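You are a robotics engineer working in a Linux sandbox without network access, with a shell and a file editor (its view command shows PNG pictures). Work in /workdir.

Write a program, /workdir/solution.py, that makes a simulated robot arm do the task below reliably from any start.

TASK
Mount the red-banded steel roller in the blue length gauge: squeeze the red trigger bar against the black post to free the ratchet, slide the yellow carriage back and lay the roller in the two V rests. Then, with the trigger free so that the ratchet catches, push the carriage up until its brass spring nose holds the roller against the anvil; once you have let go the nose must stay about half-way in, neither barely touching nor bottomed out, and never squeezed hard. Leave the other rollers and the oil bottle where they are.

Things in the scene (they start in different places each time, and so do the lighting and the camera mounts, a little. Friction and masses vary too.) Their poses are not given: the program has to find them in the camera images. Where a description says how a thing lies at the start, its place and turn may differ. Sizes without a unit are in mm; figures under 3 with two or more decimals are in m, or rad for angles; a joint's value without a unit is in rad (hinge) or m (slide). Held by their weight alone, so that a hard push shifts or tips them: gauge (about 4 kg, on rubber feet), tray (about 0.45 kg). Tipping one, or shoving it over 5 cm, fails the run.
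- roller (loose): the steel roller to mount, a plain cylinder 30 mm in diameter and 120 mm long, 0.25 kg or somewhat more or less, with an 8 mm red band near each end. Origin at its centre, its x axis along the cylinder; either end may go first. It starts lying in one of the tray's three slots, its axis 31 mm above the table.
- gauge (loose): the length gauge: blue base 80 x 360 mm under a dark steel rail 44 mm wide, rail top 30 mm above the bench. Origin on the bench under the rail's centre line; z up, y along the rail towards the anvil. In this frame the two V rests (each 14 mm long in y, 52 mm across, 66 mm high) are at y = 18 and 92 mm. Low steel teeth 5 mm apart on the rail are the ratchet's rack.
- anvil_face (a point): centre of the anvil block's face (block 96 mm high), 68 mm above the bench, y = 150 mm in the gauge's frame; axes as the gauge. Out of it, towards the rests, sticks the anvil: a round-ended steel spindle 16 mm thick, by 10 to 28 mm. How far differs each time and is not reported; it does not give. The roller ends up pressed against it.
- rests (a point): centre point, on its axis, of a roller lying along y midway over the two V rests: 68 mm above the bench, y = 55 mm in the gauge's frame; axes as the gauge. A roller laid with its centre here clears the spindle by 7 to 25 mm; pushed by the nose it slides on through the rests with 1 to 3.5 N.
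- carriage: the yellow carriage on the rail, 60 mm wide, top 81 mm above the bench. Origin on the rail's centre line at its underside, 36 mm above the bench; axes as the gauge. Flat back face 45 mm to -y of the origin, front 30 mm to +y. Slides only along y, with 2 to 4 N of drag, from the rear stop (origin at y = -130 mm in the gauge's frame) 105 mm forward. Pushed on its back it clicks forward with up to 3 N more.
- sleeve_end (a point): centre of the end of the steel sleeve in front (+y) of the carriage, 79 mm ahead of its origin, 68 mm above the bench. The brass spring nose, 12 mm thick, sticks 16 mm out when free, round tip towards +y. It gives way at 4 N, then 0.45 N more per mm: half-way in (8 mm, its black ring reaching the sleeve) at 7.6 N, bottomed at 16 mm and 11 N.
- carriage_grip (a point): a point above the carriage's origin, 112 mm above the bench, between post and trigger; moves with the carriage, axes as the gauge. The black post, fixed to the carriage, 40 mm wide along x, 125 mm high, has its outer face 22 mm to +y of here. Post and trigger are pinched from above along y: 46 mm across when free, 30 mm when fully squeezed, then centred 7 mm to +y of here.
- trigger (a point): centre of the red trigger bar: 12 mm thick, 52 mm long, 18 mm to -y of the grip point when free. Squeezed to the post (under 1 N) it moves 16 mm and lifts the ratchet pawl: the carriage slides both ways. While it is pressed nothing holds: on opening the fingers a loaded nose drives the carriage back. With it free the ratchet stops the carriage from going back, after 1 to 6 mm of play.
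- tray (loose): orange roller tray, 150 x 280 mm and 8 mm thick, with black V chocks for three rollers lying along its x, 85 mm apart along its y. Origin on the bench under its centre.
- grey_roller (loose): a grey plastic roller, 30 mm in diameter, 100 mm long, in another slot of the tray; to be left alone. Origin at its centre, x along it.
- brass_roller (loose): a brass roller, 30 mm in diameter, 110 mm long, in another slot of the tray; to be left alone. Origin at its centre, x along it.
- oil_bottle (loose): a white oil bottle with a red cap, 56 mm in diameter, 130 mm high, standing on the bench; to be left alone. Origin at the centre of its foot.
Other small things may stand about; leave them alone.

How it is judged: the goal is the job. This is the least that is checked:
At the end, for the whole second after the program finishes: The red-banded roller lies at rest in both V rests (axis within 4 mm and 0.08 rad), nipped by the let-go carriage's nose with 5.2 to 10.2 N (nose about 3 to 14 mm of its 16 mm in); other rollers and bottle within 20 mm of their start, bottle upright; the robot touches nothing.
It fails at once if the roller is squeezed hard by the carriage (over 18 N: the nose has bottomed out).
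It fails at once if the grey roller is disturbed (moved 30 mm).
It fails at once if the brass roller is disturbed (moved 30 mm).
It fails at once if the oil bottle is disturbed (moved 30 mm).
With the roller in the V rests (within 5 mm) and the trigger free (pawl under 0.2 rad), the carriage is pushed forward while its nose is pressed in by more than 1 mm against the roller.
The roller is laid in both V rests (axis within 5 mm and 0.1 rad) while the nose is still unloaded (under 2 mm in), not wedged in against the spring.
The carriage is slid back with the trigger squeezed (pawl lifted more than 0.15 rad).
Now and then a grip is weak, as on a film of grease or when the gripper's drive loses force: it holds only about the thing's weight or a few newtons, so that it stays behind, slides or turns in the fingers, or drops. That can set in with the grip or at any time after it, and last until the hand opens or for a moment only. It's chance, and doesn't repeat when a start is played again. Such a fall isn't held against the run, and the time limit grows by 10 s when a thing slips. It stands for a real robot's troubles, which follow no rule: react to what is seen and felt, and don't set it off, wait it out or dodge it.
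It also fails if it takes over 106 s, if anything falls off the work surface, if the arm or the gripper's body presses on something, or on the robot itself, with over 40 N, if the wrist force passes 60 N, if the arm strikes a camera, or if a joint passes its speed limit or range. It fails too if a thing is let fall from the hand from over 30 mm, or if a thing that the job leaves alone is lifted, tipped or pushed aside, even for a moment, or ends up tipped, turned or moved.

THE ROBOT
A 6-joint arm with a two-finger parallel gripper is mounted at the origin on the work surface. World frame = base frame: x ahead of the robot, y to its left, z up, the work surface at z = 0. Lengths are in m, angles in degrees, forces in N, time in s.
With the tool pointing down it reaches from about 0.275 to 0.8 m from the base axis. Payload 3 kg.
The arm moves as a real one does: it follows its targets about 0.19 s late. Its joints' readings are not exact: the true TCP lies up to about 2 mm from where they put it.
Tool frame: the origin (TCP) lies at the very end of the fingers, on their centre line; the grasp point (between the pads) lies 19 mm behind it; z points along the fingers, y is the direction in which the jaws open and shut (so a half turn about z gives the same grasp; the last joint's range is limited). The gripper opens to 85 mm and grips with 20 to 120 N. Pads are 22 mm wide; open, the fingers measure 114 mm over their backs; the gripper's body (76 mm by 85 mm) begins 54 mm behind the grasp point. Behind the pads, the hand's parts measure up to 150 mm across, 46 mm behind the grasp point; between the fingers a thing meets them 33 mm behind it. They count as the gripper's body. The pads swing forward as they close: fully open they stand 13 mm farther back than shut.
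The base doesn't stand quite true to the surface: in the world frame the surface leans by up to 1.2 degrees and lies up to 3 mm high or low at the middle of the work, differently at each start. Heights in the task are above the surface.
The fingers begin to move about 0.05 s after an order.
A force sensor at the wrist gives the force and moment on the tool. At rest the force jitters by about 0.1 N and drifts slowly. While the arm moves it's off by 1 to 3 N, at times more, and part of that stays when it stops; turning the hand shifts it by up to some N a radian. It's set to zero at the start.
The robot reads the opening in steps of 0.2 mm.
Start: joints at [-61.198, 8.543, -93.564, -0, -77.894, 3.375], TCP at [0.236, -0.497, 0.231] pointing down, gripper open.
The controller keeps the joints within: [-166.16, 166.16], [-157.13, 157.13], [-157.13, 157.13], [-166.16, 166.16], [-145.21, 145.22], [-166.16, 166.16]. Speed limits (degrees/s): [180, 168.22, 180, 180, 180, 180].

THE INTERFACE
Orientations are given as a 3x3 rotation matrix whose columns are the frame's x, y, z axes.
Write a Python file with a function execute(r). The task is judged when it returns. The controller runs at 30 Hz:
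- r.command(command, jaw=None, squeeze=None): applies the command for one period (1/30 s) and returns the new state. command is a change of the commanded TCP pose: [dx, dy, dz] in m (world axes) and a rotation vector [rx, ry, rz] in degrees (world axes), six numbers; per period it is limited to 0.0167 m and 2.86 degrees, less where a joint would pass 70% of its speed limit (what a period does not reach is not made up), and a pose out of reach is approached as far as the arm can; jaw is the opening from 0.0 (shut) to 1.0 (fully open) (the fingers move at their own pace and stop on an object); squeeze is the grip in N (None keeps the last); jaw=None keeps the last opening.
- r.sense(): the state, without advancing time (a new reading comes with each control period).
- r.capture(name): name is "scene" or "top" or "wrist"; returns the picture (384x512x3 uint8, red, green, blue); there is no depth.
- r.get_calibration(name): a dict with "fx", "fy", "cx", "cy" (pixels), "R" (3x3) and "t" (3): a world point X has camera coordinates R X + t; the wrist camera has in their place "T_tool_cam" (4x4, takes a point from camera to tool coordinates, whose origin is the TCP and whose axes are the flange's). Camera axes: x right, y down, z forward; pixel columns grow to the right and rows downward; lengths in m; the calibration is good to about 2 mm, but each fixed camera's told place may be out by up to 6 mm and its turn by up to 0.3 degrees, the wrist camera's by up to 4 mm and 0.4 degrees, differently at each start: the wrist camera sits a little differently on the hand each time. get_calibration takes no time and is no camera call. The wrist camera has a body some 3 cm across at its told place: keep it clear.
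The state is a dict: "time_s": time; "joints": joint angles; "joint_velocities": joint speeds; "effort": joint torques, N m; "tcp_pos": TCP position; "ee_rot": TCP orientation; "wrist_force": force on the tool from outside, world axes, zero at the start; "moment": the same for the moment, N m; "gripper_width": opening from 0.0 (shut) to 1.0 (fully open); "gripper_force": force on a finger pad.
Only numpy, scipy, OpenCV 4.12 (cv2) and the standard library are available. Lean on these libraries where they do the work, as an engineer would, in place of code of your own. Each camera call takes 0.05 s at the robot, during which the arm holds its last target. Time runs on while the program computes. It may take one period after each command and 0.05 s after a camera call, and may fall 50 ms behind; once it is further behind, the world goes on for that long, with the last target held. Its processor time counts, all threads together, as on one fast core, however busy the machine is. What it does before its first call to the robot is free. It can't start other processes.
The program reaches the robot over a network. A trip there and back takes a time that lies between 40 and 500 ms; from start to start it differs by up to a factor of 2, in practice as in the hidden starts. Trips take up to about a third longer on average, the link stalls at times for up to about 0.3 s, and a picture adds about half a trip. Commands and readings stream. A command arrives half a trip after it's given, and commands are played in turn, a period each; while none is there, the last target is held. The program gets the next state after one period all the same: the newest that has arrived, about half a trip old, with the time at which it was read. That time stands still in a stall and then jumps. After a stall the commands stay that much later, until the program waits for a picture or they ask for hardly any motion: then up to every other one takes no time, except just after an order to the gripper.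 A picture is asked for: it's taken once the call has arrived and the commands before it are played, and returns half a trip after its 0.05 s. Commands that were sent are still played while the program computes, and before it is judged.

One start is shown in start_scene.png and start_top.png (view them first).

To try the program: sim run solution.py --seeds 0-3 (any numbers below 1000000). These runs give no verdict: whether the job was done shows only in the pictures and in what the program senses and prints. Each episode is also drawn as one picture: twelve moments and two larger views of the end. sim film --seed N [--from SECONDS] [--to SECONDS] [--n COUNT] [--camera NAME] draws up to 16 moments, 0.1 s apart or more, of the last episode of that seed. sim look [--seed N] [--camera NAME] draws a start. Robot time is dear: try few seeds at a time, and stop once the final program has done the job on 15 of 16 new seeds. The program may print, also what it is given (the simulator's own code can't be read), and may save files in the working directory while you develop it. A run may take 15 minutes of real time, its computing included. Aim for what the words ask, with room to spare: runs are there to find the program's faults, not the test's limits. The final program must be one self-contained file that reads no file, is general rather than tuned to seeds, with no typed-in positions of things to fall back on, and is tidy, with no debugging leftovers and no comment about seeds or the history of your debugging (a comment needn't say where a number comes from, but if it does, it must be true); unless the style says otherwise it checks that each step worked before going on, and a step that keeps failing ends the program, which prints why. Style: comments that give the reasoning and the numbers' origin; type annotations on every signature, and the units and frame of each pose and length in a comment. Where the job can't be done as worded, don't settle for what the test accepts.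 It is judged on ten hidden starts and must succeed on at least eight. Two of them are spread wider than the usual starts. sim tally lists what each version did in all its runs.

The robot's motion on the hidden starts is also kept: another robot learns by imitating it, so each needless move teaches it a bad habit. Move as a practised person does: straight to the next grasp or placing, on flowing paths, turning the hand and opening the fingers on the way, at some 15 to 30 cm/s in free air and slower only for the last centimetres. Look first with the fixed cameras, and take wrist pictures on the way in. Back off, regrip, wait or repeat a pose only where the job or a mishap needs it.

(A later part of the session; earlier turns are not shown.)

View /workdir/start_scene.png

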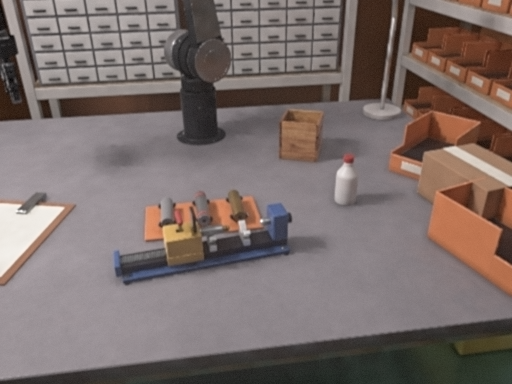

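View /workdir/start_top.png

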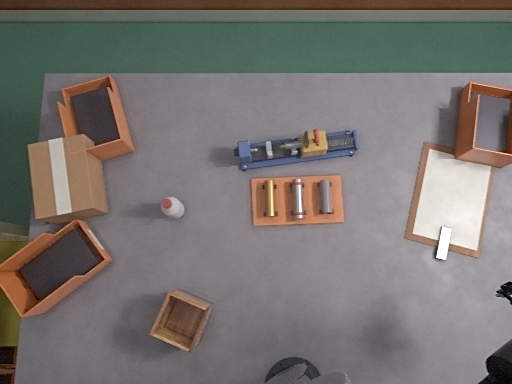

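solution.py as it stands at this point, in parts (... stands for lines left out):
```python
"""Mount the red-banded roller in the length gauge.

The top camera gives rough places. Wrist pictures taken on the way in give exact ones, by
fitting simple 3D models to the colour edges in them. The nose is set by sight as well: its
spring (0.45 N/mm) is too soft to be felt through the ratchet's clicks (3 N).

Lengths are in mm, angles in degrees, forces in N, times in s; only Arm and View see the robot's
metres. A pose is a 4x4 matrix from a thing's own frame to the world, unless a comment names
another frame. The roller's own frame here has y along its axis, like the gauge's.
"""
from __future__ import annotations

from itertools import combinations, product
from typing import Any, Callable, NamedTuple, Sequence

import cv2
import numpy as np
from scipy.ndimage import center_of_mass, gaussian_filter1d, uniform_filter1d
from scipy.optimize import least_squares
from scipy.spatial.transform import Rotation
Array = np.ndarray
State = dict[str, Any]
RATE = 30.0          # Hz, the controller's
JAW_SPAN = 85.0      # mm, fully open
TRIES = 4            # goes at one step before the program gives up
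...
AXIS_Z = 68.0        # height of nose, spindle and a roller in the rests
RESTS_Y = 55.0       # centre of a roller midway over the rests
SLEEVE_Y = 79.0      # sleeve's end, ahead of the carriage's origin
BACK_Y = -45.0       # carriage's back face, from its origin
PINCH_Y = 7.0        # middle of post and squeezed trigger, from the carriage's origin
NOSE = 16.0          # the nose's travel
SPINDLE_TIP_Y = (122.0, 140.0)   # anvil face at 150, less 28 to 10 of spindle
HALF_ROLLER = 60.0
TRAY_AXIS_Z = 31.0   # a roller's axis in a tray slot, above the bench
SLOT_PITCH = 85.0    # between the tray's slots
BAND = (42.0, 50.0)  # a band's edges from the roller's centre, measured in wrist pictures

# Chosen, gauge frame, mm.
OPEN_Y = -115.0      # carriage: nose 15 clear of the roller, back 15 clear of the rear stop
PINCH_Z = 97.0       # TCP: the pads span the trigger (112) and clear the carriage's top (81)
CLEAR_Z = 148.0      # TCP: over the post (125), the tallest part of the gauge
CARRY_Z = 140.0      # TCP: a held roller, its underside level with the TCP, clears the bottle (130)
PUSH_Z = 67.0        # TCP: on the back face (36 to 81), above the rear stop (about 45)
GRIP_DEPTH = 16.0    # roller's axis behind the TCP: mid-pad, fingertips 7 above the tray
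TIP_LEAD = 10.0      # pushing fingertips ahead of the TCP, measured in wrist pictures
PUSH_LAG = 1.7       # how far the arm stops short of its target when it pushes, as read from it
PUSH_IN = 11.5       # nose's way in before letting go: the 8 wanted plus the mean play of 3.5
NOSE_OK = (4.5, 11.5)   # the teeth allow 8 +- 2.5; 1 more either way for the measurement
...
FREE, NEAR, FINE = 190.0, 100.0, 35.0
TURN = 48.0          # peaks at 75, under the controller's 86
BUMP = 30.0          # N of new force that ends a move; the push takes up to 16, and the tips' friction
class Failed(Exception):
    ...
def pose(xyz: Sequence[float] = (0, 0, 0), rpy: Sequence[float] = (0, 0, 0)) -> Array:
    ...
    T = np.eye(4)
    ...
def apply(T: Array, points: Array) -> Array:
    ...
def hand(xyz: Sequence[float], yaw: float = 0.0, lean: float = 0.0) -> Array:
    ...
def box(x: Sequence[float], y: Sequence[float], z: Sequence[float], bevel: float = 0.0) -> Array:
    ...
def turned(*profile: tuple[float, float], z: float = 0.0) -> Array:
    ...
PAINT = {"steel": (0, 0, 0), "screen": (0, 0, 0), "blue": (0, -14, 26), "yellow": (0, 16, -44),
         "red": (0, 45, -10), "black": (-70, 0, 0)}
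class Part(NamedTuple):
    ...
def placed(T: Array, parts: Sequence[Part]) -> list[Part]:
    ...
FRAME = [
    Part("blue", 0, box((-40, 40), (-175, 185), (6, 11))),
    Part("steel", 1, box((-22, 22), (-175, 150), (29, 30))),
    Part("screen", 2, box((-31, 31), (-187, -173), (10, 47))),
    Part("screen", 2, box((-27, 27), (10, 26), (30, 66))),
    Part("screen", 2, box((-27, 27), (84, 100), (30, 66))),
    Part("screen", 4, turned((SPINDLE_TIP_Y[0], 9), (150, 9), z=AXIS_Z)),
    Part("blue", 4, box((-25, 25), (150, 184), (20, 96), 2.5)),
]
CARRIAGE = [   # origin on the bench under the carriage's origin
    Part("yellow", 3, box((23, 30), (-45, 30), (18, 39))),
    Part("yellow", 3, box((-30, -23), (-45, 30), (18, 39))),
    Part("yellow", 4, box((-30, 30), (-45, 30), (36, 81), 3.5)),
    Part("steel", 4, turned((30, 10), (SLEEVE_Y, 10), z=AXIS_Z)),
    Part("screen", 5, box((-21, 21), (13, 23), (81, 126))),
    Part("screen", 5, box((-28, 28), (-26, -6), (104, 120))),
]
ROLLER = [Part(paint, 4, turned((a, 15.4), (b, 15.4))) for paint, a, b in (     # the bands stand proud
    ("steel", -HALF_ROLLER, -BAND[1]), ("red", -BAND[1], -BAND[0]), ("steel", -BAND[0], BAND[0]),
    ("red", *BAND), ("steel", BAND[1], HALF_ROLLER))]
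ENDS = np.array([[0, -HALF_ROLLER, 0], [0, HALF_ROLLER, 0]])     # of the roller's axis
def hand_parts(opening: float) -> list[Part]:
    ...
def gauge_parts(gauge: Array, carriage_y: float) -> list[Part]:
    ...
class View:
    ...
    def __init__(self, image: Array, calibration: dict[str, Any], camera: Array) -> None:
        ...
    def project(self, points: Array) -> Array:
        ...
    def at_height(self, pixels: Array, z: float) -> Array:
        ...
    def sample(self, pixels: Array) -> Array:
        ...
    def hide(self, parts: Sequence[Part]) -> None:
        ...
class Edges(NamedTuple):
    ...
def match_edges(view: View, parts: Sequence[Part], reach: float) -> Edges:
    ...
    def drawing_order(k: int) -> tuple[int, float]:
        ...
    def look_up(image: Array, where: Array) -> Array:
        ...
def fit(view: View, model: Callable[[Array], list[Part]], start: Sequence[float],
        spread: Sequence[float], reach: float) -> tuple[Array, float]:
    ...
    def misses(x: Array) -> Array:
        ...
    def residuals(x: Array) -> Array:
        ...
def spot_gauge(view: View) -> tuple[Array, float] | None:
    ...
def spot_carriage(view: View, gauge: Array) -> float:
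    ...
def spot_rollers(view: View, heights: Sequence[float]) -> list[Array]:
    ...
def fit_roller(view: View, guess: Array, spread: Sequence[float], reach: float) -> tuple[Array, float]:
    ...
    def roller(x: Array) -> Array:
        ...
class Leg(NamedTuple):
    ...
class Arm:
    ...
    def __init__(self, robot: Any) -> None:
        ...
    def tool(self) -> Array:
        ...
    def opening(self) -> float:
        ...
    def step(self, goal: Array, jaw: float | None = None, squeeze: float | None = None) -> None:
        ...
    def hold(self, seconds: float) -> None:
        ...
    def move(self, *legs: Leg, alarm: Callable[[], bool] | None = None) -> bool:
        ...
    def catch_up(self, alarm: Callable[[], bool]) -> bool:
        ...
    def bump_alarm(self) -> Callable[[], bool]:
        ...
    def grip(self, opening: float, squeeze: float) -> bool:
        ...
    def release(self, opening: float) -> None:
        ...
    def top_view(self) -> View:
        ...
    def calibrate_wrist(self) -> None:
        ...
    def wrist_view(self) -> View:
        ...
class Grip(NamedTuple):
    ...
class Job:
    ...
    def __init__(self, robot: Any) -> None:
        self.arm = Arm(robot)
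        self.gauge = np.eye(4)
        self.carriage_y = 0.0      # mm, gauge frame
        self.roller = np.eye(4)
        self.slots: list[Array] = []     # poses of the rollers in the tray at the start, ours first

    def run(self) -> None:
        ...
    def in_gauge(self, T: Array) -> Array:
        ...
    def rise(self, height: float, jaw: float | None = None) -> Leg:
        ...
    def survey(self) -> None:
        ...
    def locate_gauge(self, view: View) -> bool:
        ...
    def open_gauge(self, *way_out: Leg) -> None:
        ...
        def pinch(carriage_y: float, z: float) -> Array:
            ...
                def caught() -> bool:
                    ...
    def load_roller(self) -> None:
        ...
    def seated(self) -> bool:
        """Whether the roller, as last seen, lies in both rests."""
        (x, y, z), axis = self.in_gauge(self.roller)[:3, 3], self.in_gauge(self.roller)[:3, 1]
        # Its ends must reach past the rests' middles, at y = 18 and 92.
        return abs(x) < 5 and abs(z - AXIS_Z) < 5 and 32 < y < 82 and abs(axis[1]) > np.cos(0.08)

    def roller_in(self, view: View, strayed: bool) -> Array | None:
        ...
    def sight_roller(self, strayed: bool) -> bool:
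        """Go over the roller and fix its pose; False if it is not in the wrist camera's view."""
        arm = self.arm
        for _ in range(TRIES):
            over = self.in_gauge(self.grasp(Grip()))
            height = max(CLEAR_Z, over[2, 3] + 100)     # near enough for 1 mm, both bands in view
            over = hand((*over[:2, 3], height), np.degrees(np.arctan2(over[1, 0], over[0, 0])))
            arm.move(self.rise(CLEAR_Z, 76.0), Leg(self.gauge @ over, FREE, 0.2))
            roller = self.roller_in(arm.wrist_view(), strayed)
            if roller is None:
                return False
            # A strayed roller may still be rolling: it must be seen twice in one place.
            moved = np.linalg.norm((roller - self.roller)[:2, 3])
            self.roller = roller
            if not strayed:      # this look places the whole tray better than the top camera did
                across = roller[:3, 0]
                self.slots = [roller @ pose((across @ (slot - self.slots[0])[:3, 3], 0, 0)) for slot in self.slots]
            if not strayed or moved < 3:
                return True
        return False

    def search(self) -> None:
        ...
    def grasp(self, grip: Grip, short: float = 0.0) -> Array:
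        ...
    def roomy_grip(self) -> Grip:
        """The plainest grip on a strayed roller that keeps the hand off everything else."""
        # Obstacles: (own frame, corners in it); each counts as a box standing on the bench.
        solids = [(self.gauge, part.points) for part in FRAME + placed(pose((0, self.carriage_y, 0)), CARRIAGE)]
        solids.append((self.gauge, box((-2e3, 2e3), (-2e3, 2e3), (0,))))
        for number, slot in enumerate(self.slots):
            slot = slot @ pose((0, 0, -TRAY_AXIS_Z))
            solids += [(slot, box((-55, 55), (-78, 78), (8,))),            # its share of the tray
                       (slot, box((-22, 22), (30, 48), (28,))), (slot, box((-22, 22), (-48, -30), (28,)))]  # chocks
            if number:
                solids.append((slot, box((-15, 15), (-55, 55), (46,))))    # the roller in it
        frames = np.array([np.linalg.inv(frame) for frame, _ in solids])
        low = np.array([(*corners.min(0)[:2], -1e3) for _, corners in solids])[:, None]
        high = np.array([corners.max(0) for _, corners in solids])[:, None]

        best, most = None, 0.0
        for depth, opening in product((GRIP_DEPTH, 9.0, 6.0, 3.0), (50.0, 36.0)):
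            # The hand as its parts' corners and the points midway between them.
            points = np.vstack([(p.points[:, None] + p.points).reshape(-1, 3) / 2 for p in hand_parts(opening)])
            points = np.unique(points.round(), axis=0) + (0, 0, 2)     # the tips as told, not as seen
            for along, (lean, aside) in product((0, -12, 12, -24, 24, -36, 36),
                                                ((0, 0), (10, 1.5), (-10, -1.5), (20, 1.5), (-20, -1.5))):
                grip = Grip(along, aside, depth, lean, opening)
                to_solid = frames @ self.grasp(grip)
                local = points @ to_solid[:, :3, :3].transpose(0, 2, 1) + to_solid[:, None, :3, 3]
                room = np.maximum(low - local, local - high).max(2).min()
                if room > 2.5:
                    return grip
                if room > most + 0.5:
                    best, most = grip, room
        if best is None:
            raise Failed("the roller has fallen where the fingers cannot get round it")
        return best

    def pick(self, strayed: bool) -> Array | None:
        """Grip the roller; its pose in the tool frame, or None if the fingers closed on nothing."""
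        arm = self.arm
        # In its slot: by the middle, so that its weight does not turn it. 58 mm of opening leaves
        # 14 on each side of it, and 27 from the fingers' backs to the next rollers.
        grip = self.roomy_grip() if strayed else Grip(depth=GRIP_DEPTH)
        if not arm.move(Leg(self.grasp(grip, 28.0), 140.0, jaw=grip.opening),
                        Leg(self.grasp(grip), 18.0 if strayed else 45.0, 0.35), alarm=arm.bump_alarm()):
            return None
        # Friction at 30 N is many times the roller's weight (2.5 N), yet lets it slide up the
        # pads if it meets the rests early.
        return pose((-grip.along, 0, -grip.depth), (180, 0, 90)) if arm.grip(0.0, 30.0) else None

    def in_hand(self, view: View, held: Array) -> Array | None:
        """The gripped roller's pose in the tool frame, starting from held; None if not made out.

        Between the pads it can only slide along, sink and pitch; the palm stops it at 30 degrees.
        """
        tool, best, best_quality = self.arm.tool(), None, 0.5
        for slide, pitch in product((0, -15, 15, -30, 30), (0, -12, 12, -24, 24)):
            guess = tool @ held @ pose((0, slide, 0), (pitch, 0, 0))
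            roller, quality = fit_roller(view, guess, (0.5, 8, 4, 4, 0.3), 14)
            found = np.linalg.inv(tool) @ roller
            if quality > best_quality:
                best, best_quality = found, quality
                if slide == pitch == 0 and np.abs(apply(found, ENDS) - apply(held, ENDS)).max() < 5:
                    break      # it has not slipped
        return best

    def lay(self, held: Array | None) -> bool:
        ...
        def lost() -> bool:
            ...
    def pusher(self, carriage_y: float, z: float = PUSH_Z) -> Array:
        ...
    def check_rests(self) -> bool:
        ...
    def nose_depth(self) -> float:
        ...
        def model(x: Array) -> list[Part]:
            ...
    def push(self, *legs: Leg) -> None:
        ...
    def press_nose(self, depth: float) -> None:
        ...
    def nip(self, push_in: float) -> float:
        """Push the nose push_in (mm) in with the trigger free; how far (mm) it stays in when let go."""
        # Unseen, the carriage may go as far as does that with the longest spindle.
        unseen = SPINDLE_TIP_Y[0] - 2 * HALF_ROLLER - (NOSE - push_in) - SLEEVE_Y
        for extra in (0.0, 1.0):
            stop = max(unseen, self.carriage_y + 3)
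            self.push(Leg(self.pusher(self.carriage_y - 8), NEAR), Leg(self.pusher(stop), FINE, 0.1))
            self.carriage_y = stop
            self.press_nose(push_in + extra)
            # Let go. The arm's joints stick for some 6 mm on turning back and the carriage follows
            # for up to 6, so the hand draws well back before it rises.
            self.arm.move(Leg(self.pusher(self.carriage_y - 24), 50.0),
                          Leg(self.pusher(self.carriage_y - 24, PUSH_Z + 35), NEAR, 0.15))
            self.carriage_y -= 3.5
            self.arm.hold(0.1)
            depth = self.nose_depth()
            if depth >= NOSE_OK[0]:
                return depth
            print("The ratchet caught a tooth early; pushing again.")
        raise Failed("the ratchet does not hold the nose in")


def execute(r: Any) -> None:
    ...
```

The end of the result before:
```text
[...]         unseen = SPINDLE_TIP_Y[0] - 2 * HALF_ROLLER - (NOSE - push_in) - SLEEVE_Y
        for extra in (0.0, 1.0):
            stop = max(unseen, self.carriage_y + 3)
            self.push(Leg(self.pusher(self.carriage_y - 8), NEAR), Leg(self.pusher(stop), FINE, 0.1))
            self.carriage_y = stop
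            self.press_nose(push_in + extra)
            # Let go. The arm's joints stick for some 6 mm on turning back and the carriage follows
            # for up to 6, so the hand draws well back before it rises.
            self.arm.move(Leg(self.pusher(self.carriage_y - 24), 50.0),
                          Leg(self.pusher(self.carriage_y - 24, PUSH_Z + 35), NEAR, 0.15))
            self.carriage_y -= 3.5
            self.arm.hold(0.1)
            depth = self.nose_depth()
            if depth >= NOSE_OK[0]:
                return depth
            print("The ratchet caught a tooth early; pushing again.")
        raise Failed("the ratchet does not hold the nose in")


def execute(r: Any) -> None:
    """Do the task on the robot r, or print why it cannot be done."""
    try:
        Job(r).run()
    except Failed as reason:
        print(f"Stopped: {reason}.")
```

```bash
cd /workdir; python3 - <<'E'
s=open('/workdir/solution.py').read()
def rep(a,b):
    global s
    assert a in s,a
    s=s.replace(a,b)
rep('''        return pose((-grip.along, 0, -grip.depth), (180, 0, 90)) if arm.grip(0.0, 30.0) else None
''','''        if not arm.grip(0.0, 30.0):
            return None
        x, _, z = (np.linalg.inv(arm.tool()) @ self.roller)[:3, 3]
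        return pose((x, 0, z), (180, 0, 90))      # closing has centred and squared it
''')
rep(".max() < 5:\n                    break",".max() < 7:\n                    break")
rep("the palm stops it at 30 degrees","the palm stops it near 30 degrees")
rep("only Arm and View see the robot's\nmetres. A pose is a 4x4 matrix from a thing's own frame to the world, unless a comment names\nanother frame. The roller's","only Arm sees the robot's metres.\nA pose is a 4x4 matrix from a thing's own frame to the world, unless a comment names another\nframe. The roller's")
rep("nose 15 clear of the roller, back 15 clear of the rear stop","nose 14 clear of the laid roller, 15 short of the rear stop")
rep("# Its ends must reach past the rests' middles, at y = 18 and 92.","# Between these values of y (mm) it reaches over both rests, which stand at 18 and 92.")
rep("# Chosen, gauge frame, mm.","# Chosen; mm, heights and places in the gauge frame.")
rep('''                across = roller[:3, 0]
                self.slots = [roller @ pose((across @ (slot - self.slots[0])[:3, 3], 0, 0)) for slot in self.slots]
''','''                offsets = [roller[:3, 0] @ (slot - self.slots[0])[:3, 3] for slot in self.slots]
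                self.slots = [roller @ pose((offset, 0, 0)) for offset in offsets]
''')
rep('''        # Obstacles: (own frame, corners in it); each counts as a box standing on the bench.
''','''        # Obstacles as (own frame, corners in it, mm): the gauge's parts, the bench, the tray.
        # Each counts as a solid box from its top down.
''')
rep('''            solids += [(slot, box((-55, 55), (-78, 78), (8,))),            # its share of the tray
                       (slot, box((-22, 22), (30, 48), (28,))), (slot, box((-22, 22), (-48, -30), (28,)))]  # chocks
''','''            solids.append((slot, box((-55, 55), (-78, 78), (8,))))         # its share of the tray
            solids += [(slot, box((-22, 22), (y - 9, y + 9), (28,))) for y in (-39, 39)]     # chocks
''')
rep('''        self.gauge = np.eye(4)
        self.carriage_y = 0.0      # mm, gauge frame
        self.roller = np.eye(4)
''','''        self.gauge = np.eye(4)           # world pose, mm
        self.carriage_y = 0.0            # mm, gauge frame
        self.roller = np.eye(4)          # world pose, mm, as last seen
''')
rep('''            # Unseen, the carriage''' if False else "        # Unseen, the carriage may go as far as does that with the longest spindle.","        # The carriage y (mm) that does so with the longest spindle: safe to reach without looking.")
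open('/workdir/solution.py','w').write(s)
E
sed -n 280,610p solution.py; awk 'length>115' solution.py; sim run solution.py --seeds 200-207
```

```text
    spread says how well each parameter is known beforehand. Returns the parameters and the
    share of the outline that then lies within 1.5 px of an edge.
    """
    x, scale = np.zeros(len(start)), np.asarray(spread, float)

    def misses(x: Array) -> Array:
        points = np.vstack([p.points for p in model(start + x * scale)])[edges.ends]
        pixels = view.project(points[:, 0] * (1 - edges.share) + points[:, 1] * edges.share)
        return np.sum((pixels - edges.found) * edges.normal, axis=1)

    def residuals(x: Array) -> Array:
        # Cauchy loss on the edges only, so that false ones count little and the prior stays whole.
        miss = misses(x) / (radius / 4)
        return np.r_[np.sign(miss) * np.sqrt(np.log1p(miss ** 2)) * radius / 4, x]

    for radius in np.geomspace(reach, 2.0, 6):
        edges = match_edges(view, model(start + x * scale), radius)
        if len(edges.found) < 12:
            return np.asarray(start, float), 0.0
        x = least_squares(residuals, x, max_nfev=4).x
    return start + x * scale, float(np.sum(np.abs(misses(x)) < 1.5) / edges.sought)


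def spot_gauge(view: View) -> tuple[Array, float] | None:
    """Rough gauge pose and carriage y (mm, gauge frame): a long blue thing with yellow on it."""
    chroma = cv2.GaussianBlur(view.ycc[..., 1:], (0, 0), 1)
    cr, cb = np.moveaxis(chroma - np.median(chroma[::4, ::4], axis=(0, 1)), -1, 0)
    # Colours are paler in some lights, so the thresholds follow the bluest patch in the picture.
    for level in np.partition(cb.ravel(), -100)[-100] * np.array([0.33, 0.22, 0.5]):
        blue, yellow = (cb > level) & (cr < 0), (cb < -2 * level) & (cr < -0.95 * cb)  # orange has more Cr
        # The carriage cuts the blue base in two, so the colours are joined up together.
        _, labels = cv2.connectedComponents(cv2.dilate(np.uint8(blue | yellow), np.ones((9, 9), np.uint8)))
        areas = np.bincount(labels[blue], minlength=1)
        for label in np.argsort(-areas)[:np.sum(areas > 200)]:
            base = view.at_height(np.argwhere((labels == label) & blue)[:, ::-1], 25.0)
            carriage = view.at_height(np.argwhere((labels == label) & yellow)[:, ::-1], 75.0)
            centre, (a, b), yaw = cv2.minAreaRect(base[:, :2].astype(np.float32))
            gauge = pose((*centre, 0), (0, 0, yaw if a < b else yaw + 90))
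            local = apply(np.linalg.inv(gauge), carriage)
            along = local[(np.abs(local[:, 0]) < 45) & (np.abs(local[:, 1]) < 185), 1]
            if 345 < max(a, b) < 470 and min(a, b) < 150 and len(along) > 50:
                # The carriage's middle, 7.5 behind its origin, is always in the rear half.
                middle = float(np.median(along))
                return gauge @ pose(rpy=(0, 0, 180 if middle > 0 else 0)), 7.5 - abs(middle)
    return None


def spot_carriage(view: View, gauge: Array) -> float:
    """Rough carriage y (mm, gauge frame): where along the rail its 75 mm top is yellowest."""
    along = np.arange(-200.0, 60.0)
    top = box(np.arange(-20, 21, 5), along, (81,))
    cb = view.sample(view.project(apply(gauge, top)).reshape(-1, len(along), 2))[..., 2].mean(0)
    return float(along[np.argmin(uniform_filter1d(cb, 75))] + 7.5)


def spot_rollers(view: View, heights: Sequence[float]) -> list[Array]:
    """Rough poses, likeliest first, of what may be the roller: two red spots, a band spacing
    apart for one of the axis heights (mm, world), with bare steel between them."""
    cr, cb = np.moveaxis(cv2.GaussianBlur(view.ycc[..., 1:], (0, 0), 1), -1, 0)
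    red = np.maximum(np.minimum(cr + 1.1 * cb, cr), 0) * (view.hidden == 0)   # low for orange and brass
    size = int(22 * view.focal[0] / view.camera[2, 3]) | 1       # px: 22 mm, wider than a band
    red = cv2.morphologyEx(red, cv2.MORPH_TOPHAT, np.ones((size, size), np.uint8))
    smooth = cv2.GaussianBlur(red, (0, 0), size / 10)
    peaks = np.argwhere((smooth > 1.5) & (smooth == cv2.dilate(smooth, np.ones((2 * size, 2 * size), np.uint8))))
    spots = []
    for v, u in peaks:
        top, left = max(v - size, 0), max(u - size, 0)
        patch = np.maximum(smooth[top:v + size + 1, left:u + size + 1] - 0.4 * smooth[v, u], 0)
        pixel = np.array(center_of_mass(patch))[::-1] + (left, top)
        if 230 < np.linalg.norm(view.at_height(pixel[None], heights[0])[0, :2]) < 850:    # within reach
            spots.append((float(smooth[v, u]), pixel))
    found = []
    for (red_a, a), (red_b, b) in combinations(sorted(spots, key=lambda s: -s[0])[:16], 2):
        # The visible side of a band lies about 10 mm nearer to the camera than the axis.
        ends = min((view.at_height(np.array([a, b]), z + 10) for z in heights),
                   key=lambda e: abs(np.linalg.norm(e[1] - e[0]) - sum(BAND)))
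        axis = ends[1] - ends[0]
        error = abs(np.linalg.norm(axis) - sum(BAND))
        between = view.sample(np.linspace(a, b, 11)[None, 3:-3])[0, :, 1:]
        tint = float(np.median(np.linalg.norm(between, axis=1)))
        if error < 12 and tint < 30:
            sight = view.camera[:3, 3] - ends.mean(0)
            roller = pose(ends.mean(0) - 10 * sight / sight[2], (0, 0, np.degrees(np.arctan2(-axis[0], axis[1]))))
            found.append((min(red_a, red_b) / (1 + error / 12 + tint / 30), roller))
    # In top pictures the roller scores over 4, chance pairs of spots up to about 2.
    return [roller for score, roller in sorted(found, key=lambda f: -f[0]) if score > 2.3]


def fit_roller(view: View, guess: Array, spread: Sequence[float], reach: float) -> tuple[Array, float]:
    """Roller's pose and the fit's quality; spread is for x, y, z (mm), pitch and yaw of guess."""
    def roller(x: Array) -> Array:
        return guess @ pose(x[:3], (x[3], 0, x[4]))

    x, quality = fit(view, lambda x: placed(roller(x), ROLLER), np.zeros(5), spread, reach)
    return roller(x), quality


# --------------------------------------------------------------------------------------- arm

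class Leg(NamedTuple):
    """One stretch of a path."""
    goal: Array                  # tool pose
    speed: float                 # mean, mm/s
    overlap: float = 0.0         # s that it starts before the leg ahead of it ends
    jaw: float | None = None     # opening (mm) ordered as it starts


class Arm:
    """Moves, grips and pictures, in mm."""

    def __init__(self, robot: Any) -> None:
        self.robot = robot
        self.state: State = robot.sense()
        self.target = self.tool()                    # commanded tool pose
        self.optics = robot.get_calibration("wrist")
        self.mount = np.array(self.optics["T_tool_cam"], float)    # camera in the tool frame
        self.mount[:3, 3] *= 1000

    def tool(self) -> Array:
        """The tool's pose as last read."""
        T = pose(np.asarray(self.state["tcp_pos"]) * 1000)
        T[:3, :3] = self.state["ee_rot"]
        return T

    def opening(self) -> float:
        """The jaws' opening (mm) as last read."""
        return self.state["gripper_width"] * JAW_SPAN

    def step(self, goal: Array, jaw: float | None = None, squeeze: float | None = None) -> None:
        """One period towards the tool pose goal; jaw in mm, squeeze in N."""
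        turn = Rotation.from_matrix(goal[:3, :3] @ self.target[:3, :3].T).as_rotvec(degrees=True)
        change = np.r_[(goal - self.target)[:3, 3] / 1000, turn]
        self.state = self.robot.command(change, None if jaw is None else jaw / JAW_SPAN, squeeze)
        self.target = goal

    def hold(self, seconds: float) -> None:
        """Keep the target while the arm catches up."""
        for _ in range(round(seconds * RATE)):
            self.step(self.target)

    def move(self, *legs: Leg, alarm: Callable[[], bool] | None = None) -> bool:
        """Follow the legs; False if the alarm went off on the way.

        Each leg eases in and out, and the legs are added up, so an overlap rounds a corner
        without a stop.
        """
        start, last, clock, plan = self.target, self.target, 0.0, []
        for leg in legs:
            shift = (leg.goal - last)[:3, 3]
            turn = Rotation.from_matrix(leg.goal[:3, :3] @ last[:3, :3].T).as_rotvec(degrees=True)
            length = float(np.linalg.norm(shift))
            # The third term keeps the acceleration of short legs under 1.2 m/s^2.
            span = max(length / leg.speed, np.linalg.norm(turn) / TURN, np.sqrt(length / 240), 0.25)
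            begin = max(clock - leg.overlap, 0.0)
            plan.append((begin, span, shift, turn, leg.jaw))
            last, clock = leg.goal, max(clock, begin + span)
        for tick in range(1, int(np.ceil(clock * RATE)) + 1):
            goal, jaw = start.copy(), None
            for begin, span, shift, turn, opening in plan:
                phase = min((tick / RATE - begin) / span, 1.0)
                if phase > 0:
                    done = (1 - np.cos(np.pi * phase)) / 2
                    goal[:3, 3] += done * shift
                    goal[:3, :3] = Rotation.from_rotvec(done * turn, degrees=True).as_matrix() @ goal[:3, :3]
                    if tick == int(begin * RATE) + 1:
                        jaw = opening
            self.step(goal, jaw)
            if alarm is not None and alarm():
                return False
        return True

    def catch_up(self, alarm: Callable[[], bool]) -> bool:
        """Wait until the readings show the arm near its target; False if the alarm goes off first."""
        for _ in range(round(2.5 * RATE)):
            if alarm():
                return False
            if np.linalg.norm((self.tool() - self.target)[:3, 3]) < 7:
                return True
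            self.step(self.target)
        return False

    def bump_alarm(self) -> Callable[[], bool]:
        """An alarm for a force that was not there before; the sensor's zero wanders."""
        before = np.array(self.state["wrist_force"])
        return lambda: bool(np.linalg.norm(self.state["wrist_force"] - before) > BUMP)

    def grip(self, opening: float, squeeze: float) -> bool:
        """Close to opening (mm) with up to squeeze (N); True once the pads rest on something
        30 mm across, as both the roller and the squeezed trigger with its post are."""
        self.step(self.target, opening, squeeze)
        for _ in range(round(3.0 * RATE)):
            before = self.opening()
            self.step(self.target)
            if self.opening() < 24:
                break
            if self.opening() < 33 and self.state["gripper_force"] > 0.1 and before - self.opening() < 1.0:
                return True
        return False

    def release(self, opening: float) -> None:
        """Open to opening (mm). Commands play in turn, so 0.2 s later the pads are 10 mm clear."""
        self.step(self.target, opening)
        self.hold(0.2)

    def top_view(self) -> View:
        """A picture from the fixed camera overhead."""
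        calibration = self.robot.get_calibration("top")
        to_camera = pose(np.asarray(calibration["t"]) * 1000)
        to_camera[:3, :3] = calibration["R"]
        return View(self.robot.capture("top"), calibration, np.linalg.inv(to_camera))

    def calibrate_wrist(self) -> None:
        """Correct the wrist camera's told place (out by up to 4 mm) from how it sees the fingers."""
        view = View(self.robot.capture("wrist"), self.optics, self.mount)     # world = tool frame
        parts = hand_parts(self.opening())
        view.hidden[int(view.project(np.array([[11.0, 0.0, -46.0]]))[0, 1]):] = 1     # knuckles and below
        shift, quality = fit(view, lambda x: placed(pose(-x), parts), np.zeros(3), (3, 3, 3), 12)
        if quality < 0.5:
            raise Failed("the wrist camera does not see the fingertips")
        self.mount[:3, 3] += shift

    def wrist_view(self) -> View:
        """A wrist picture, taken once the arm has all but stopped."""
        self.hold(0.27)       # the arm runs 0.19 s late
        for _ in range(TRIES):
            image = self.robot.capture("wrist")
            self.state = self.robot.sense()
            if np.abs(self.state["joint_velocities"]).max() < 1.5:     # degrees/s: 1 mm in a picture's 0.05 s
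                break
        tool = self.tool()
        if np.linalg.norm((tool - self.target)[:3, 3]) > 10:
            self.target = tool     # the controller dropped part of a move, and does not make it up
        view = View(image, self.optics, tool @ self.mount)
        view.hide(placed(tool, hand_parts(self.opening())))
        return view


# --------------------------------------------------------------------------------------- job

class Grip(NamedTuple):
    """Where the hand takes the roller; mm, along the tool's axes from the roller's centre."""
    along: float = 0.0
    aside: float = 0.0
    depth: float = 0.0
    lean: float = 0.0        # degrees about the roller's axis
    opening: float = 58.0    # of the jaws, on the way in


class Job:
    """The steps of the task, and what is known of the gauge and the roller."""

    def __init__(self, robot: Any) -> None:
        self.arm = Arm(robot)
        self.gauge = np.eye(4)           # world pose, mm
        self.carriage_y = 0.0            # mm, gauge frame
        self.roller = np.eye(4)          # world pose, mm, as last seen
        self.slots: list[Array] = []     # poses of the rollers in the tray at the start, ours first

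    def run(self) -> None:
        """The whole task."""
        self.survey()
        self.open_gauge()
        self.load_roller()
        for push_in in (PUSH_IN, PUSH_IN - 1.5):
            depth = self.nip(push_in)
            if depth <= NOSE_OK[1]:
                print(f"Done: the nose holds the roller, {depth:.1f} mm of {NOSE:.0f} mm in.")
                return
            # The ratchet cannot give a tooth back: free the carriage and push it up again.
            print("The ratchet caught a tooth late; freeing the carriage.")
            self.open_gauge(self.rise(CLEAR_Z))
            if not self.check_rests():
                raise Failed("the roller no longer lies in the rests")
        raise Failed("the nose stays too far in")

    def in_gauge(self, T: Array) -> Array:
        """A world pose in the gauge's frame."""
        return np.linalg.inv(self.gauge) @ T

    def rise(self, height: float, jaw: float | None = None) -> Leg:
        """A leg straight up to a TCP height (mm above the bench), if the hand is lower."""
        goal = self.in_gauge(self.arm.target)
        goal[2, 3] = max(goal[2, 3], height)
        return Leg(self.gauge @ goal, FREE, jaw=jaw)

    def survey(self) -> None:
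        """Find gauge and roller roughly from the start pose, where the arm hides neither."""
        for _ in range(TRIES):
            view = self.arm.top_view()
            gauge, rollers = spot_gauge(view), spot_rollers(view, [TRAY_AXIS_Z])
            if gauge and rollers:
                (self.gauge, self.carriage_y), self.roller = gauge, rollers[0]
                self.slots = [self.roller.copy()]
                # A slot to the side exists if the tray's orange goes on for half a pitch past it.
                for slot in (-2, -1, 1, 2):
                    past = apply(self.roller, np.array([[SLOT_PITCH * (slot + 0.5 * np.sign(slot)), 0, -23]]))
                    if view.sample(view.project(past)[None])[0, 0, 1] > 14:
                        self.slots.append(self.roller @ pose((SLOT_PITCH * slot, 0, 0)))
                self.arm.calibrate_wrist()
                return
        raise Failed("the top camera does not show the " + ("roller" if gauge else "gauge"))

    def locate_gauge(self, view: View) -> bool:
        """Fit the gauge's pose and the carriage's place to a wrist picture of the whole gauge."""
        # A fit that starts too far along the rail still matches the long edges, so two
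        # independent starts compete.
        fits, spotted = [], spot_gauge(view)
        for guess in [self.gauge] + ([spotted[0]] if spotted else []):
            x, quality = fit(view, lambda x: gauge_parts(guess @ pose(x[:3], x[3:6]), x[6]),
                             np.r_[np.zeros(6), spot_carriage(view, guess)], (15, 15, 4, 0.7, 0.7, 4, 15), 18)
            fits.append((quality, guess @ pose(x[:3], x[3:6]), x[6]))
        quality, gauge, carriage_y = max(fits, key=lambda f: f[0])
        if quality > 0.55:
            self.gauge, self.carriage_y = gauge, carriage_y
        return quality > 0.55

    def open_gauge(self, *way_out: Leg) -> None:
        """Squeeze the trigger to the post and slide the carriage back."""
        arm = self.arm

        def pinch(carriage_y: float, z: float) -> Array:
            return self.gauge @ hand((0, carriage_y + PINCH_Y, z))

        for _ in range(TRIES):
            # From 180 mm up the wrist camera takes in the whole gauge.
            arm.move(*way_out, Leg(pinch(self.carriage_y, 180), FREE, 0.2, JAW_SPAN))
            way_out = ()
            if not self.locate_gauge(arm.wrist_view()):
                continue
            bump = arm.bump_alarm()
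            # Close to a width, not to a force: the gripper's least 20 N would bend the trigger
seed 200: ran (24.72 s, 0.57 s of it while the program computed)
  peaks (forces smoothed over 0.04 s; joint_speed as a share of its limit): {'wrist_N': 11.51, 'joint_speed': 0.34}
  printed:
    Done: the nose holds the roller, 8.9 mm of 16 mm in.
seed 201: ran (26.25 s, 0.52 s of it while the program computed)
  peaks (forces smoothed over 0.04 s; joint_speed as a share of its limit): {'wrist_N': 13.4, 'joint_speed': 0.49}
  printed:
    Done: the nose holds the roller, 7.1 mm of 16 mm in.
seed 202: ran (22.62 s, 0.53 s of it while the program computed)
  peaks (forces smoothed over 0.04 s; joint_speed as a share of its limit): {'wrist_N': 13.81, 'joint_speed': 0.34}
  printed:
    Done: the nose holds the roller, 8.7 mm of 16 mm in.
seed 203: ran (23.92 s, 0.53 s of it while the program computed)
  peaks (forces smoothed over 0.04 s; joint_speed as a share of its limit): {'wrist_N': 13.23, 'joint_speed': 0.47}
  printed:
    Done: the nose holds the roller, 7.7 mm of 16 mm in.
seed 204: ran (24.72 s, 0.38 s of it while the program computed)
  peaks (forces smoothed over 0.04 s; joint_speed as a share of its limit): {'wrist_N': 14.42, 'joint_speed': 0.3}
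  printed:
    Done: the nose holds the roller, 10.8 mm of 16 mm in.
seed 205: ran (25.77 s, 0.53 s of it while the program computed)
  peaks (forces smoothed over 0.04 s; joint_speed as a share of its limit): {'wrist_N': 13.35, 'joint_speed': 0.48}
  printed:
    Done: the nose holds the roller, 10.2 mm of 16 mm in.
seed 206: ran (36.6 s, 0.99 s of it while the program computed)
  peaks (forces smoothed over 0.04 s; joint_speed as a share of its limit): {'wrist_N': 13.08, 'joint_speed': 0.6}
  printed:
    The ratchet caught a tooth late; freeing the carriage.
    Done: the nose holds the roller, 6.6 mm of 16 mm in.
seed 207: ran (25.67 s, 0.62 s of it while the program computed)
  peaks (forces smoothed over 0.04 s; joint_speed as a share of its limit): {'wrist_N': 11.56, 'joint_speed': 0.33}
  printed:
    Done: the nose holds the roller, 5.7 mm of 16 mm in.
seed 200 drawn, picture: /workdir/pics/film_33_200.png
seed 201 drawn, picture: /workdir/pics/film_33_201.png
seed 202 drawn, picture: /workdir/pics/film_33_202.png
seed 203 drawn, picture: /workdir/pics/film_33_203.png
seed 204 drawn, picture: /workdir/pics/film_33_204.png
seed 205 drawn, picture: /workdir/pics/film_33_205.png
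seed 206 drawn, picture: /workdir/pics/film_33_206.png
seed 207 drawn, picture: /workdir/pics/film_33_207.png
8 run
```

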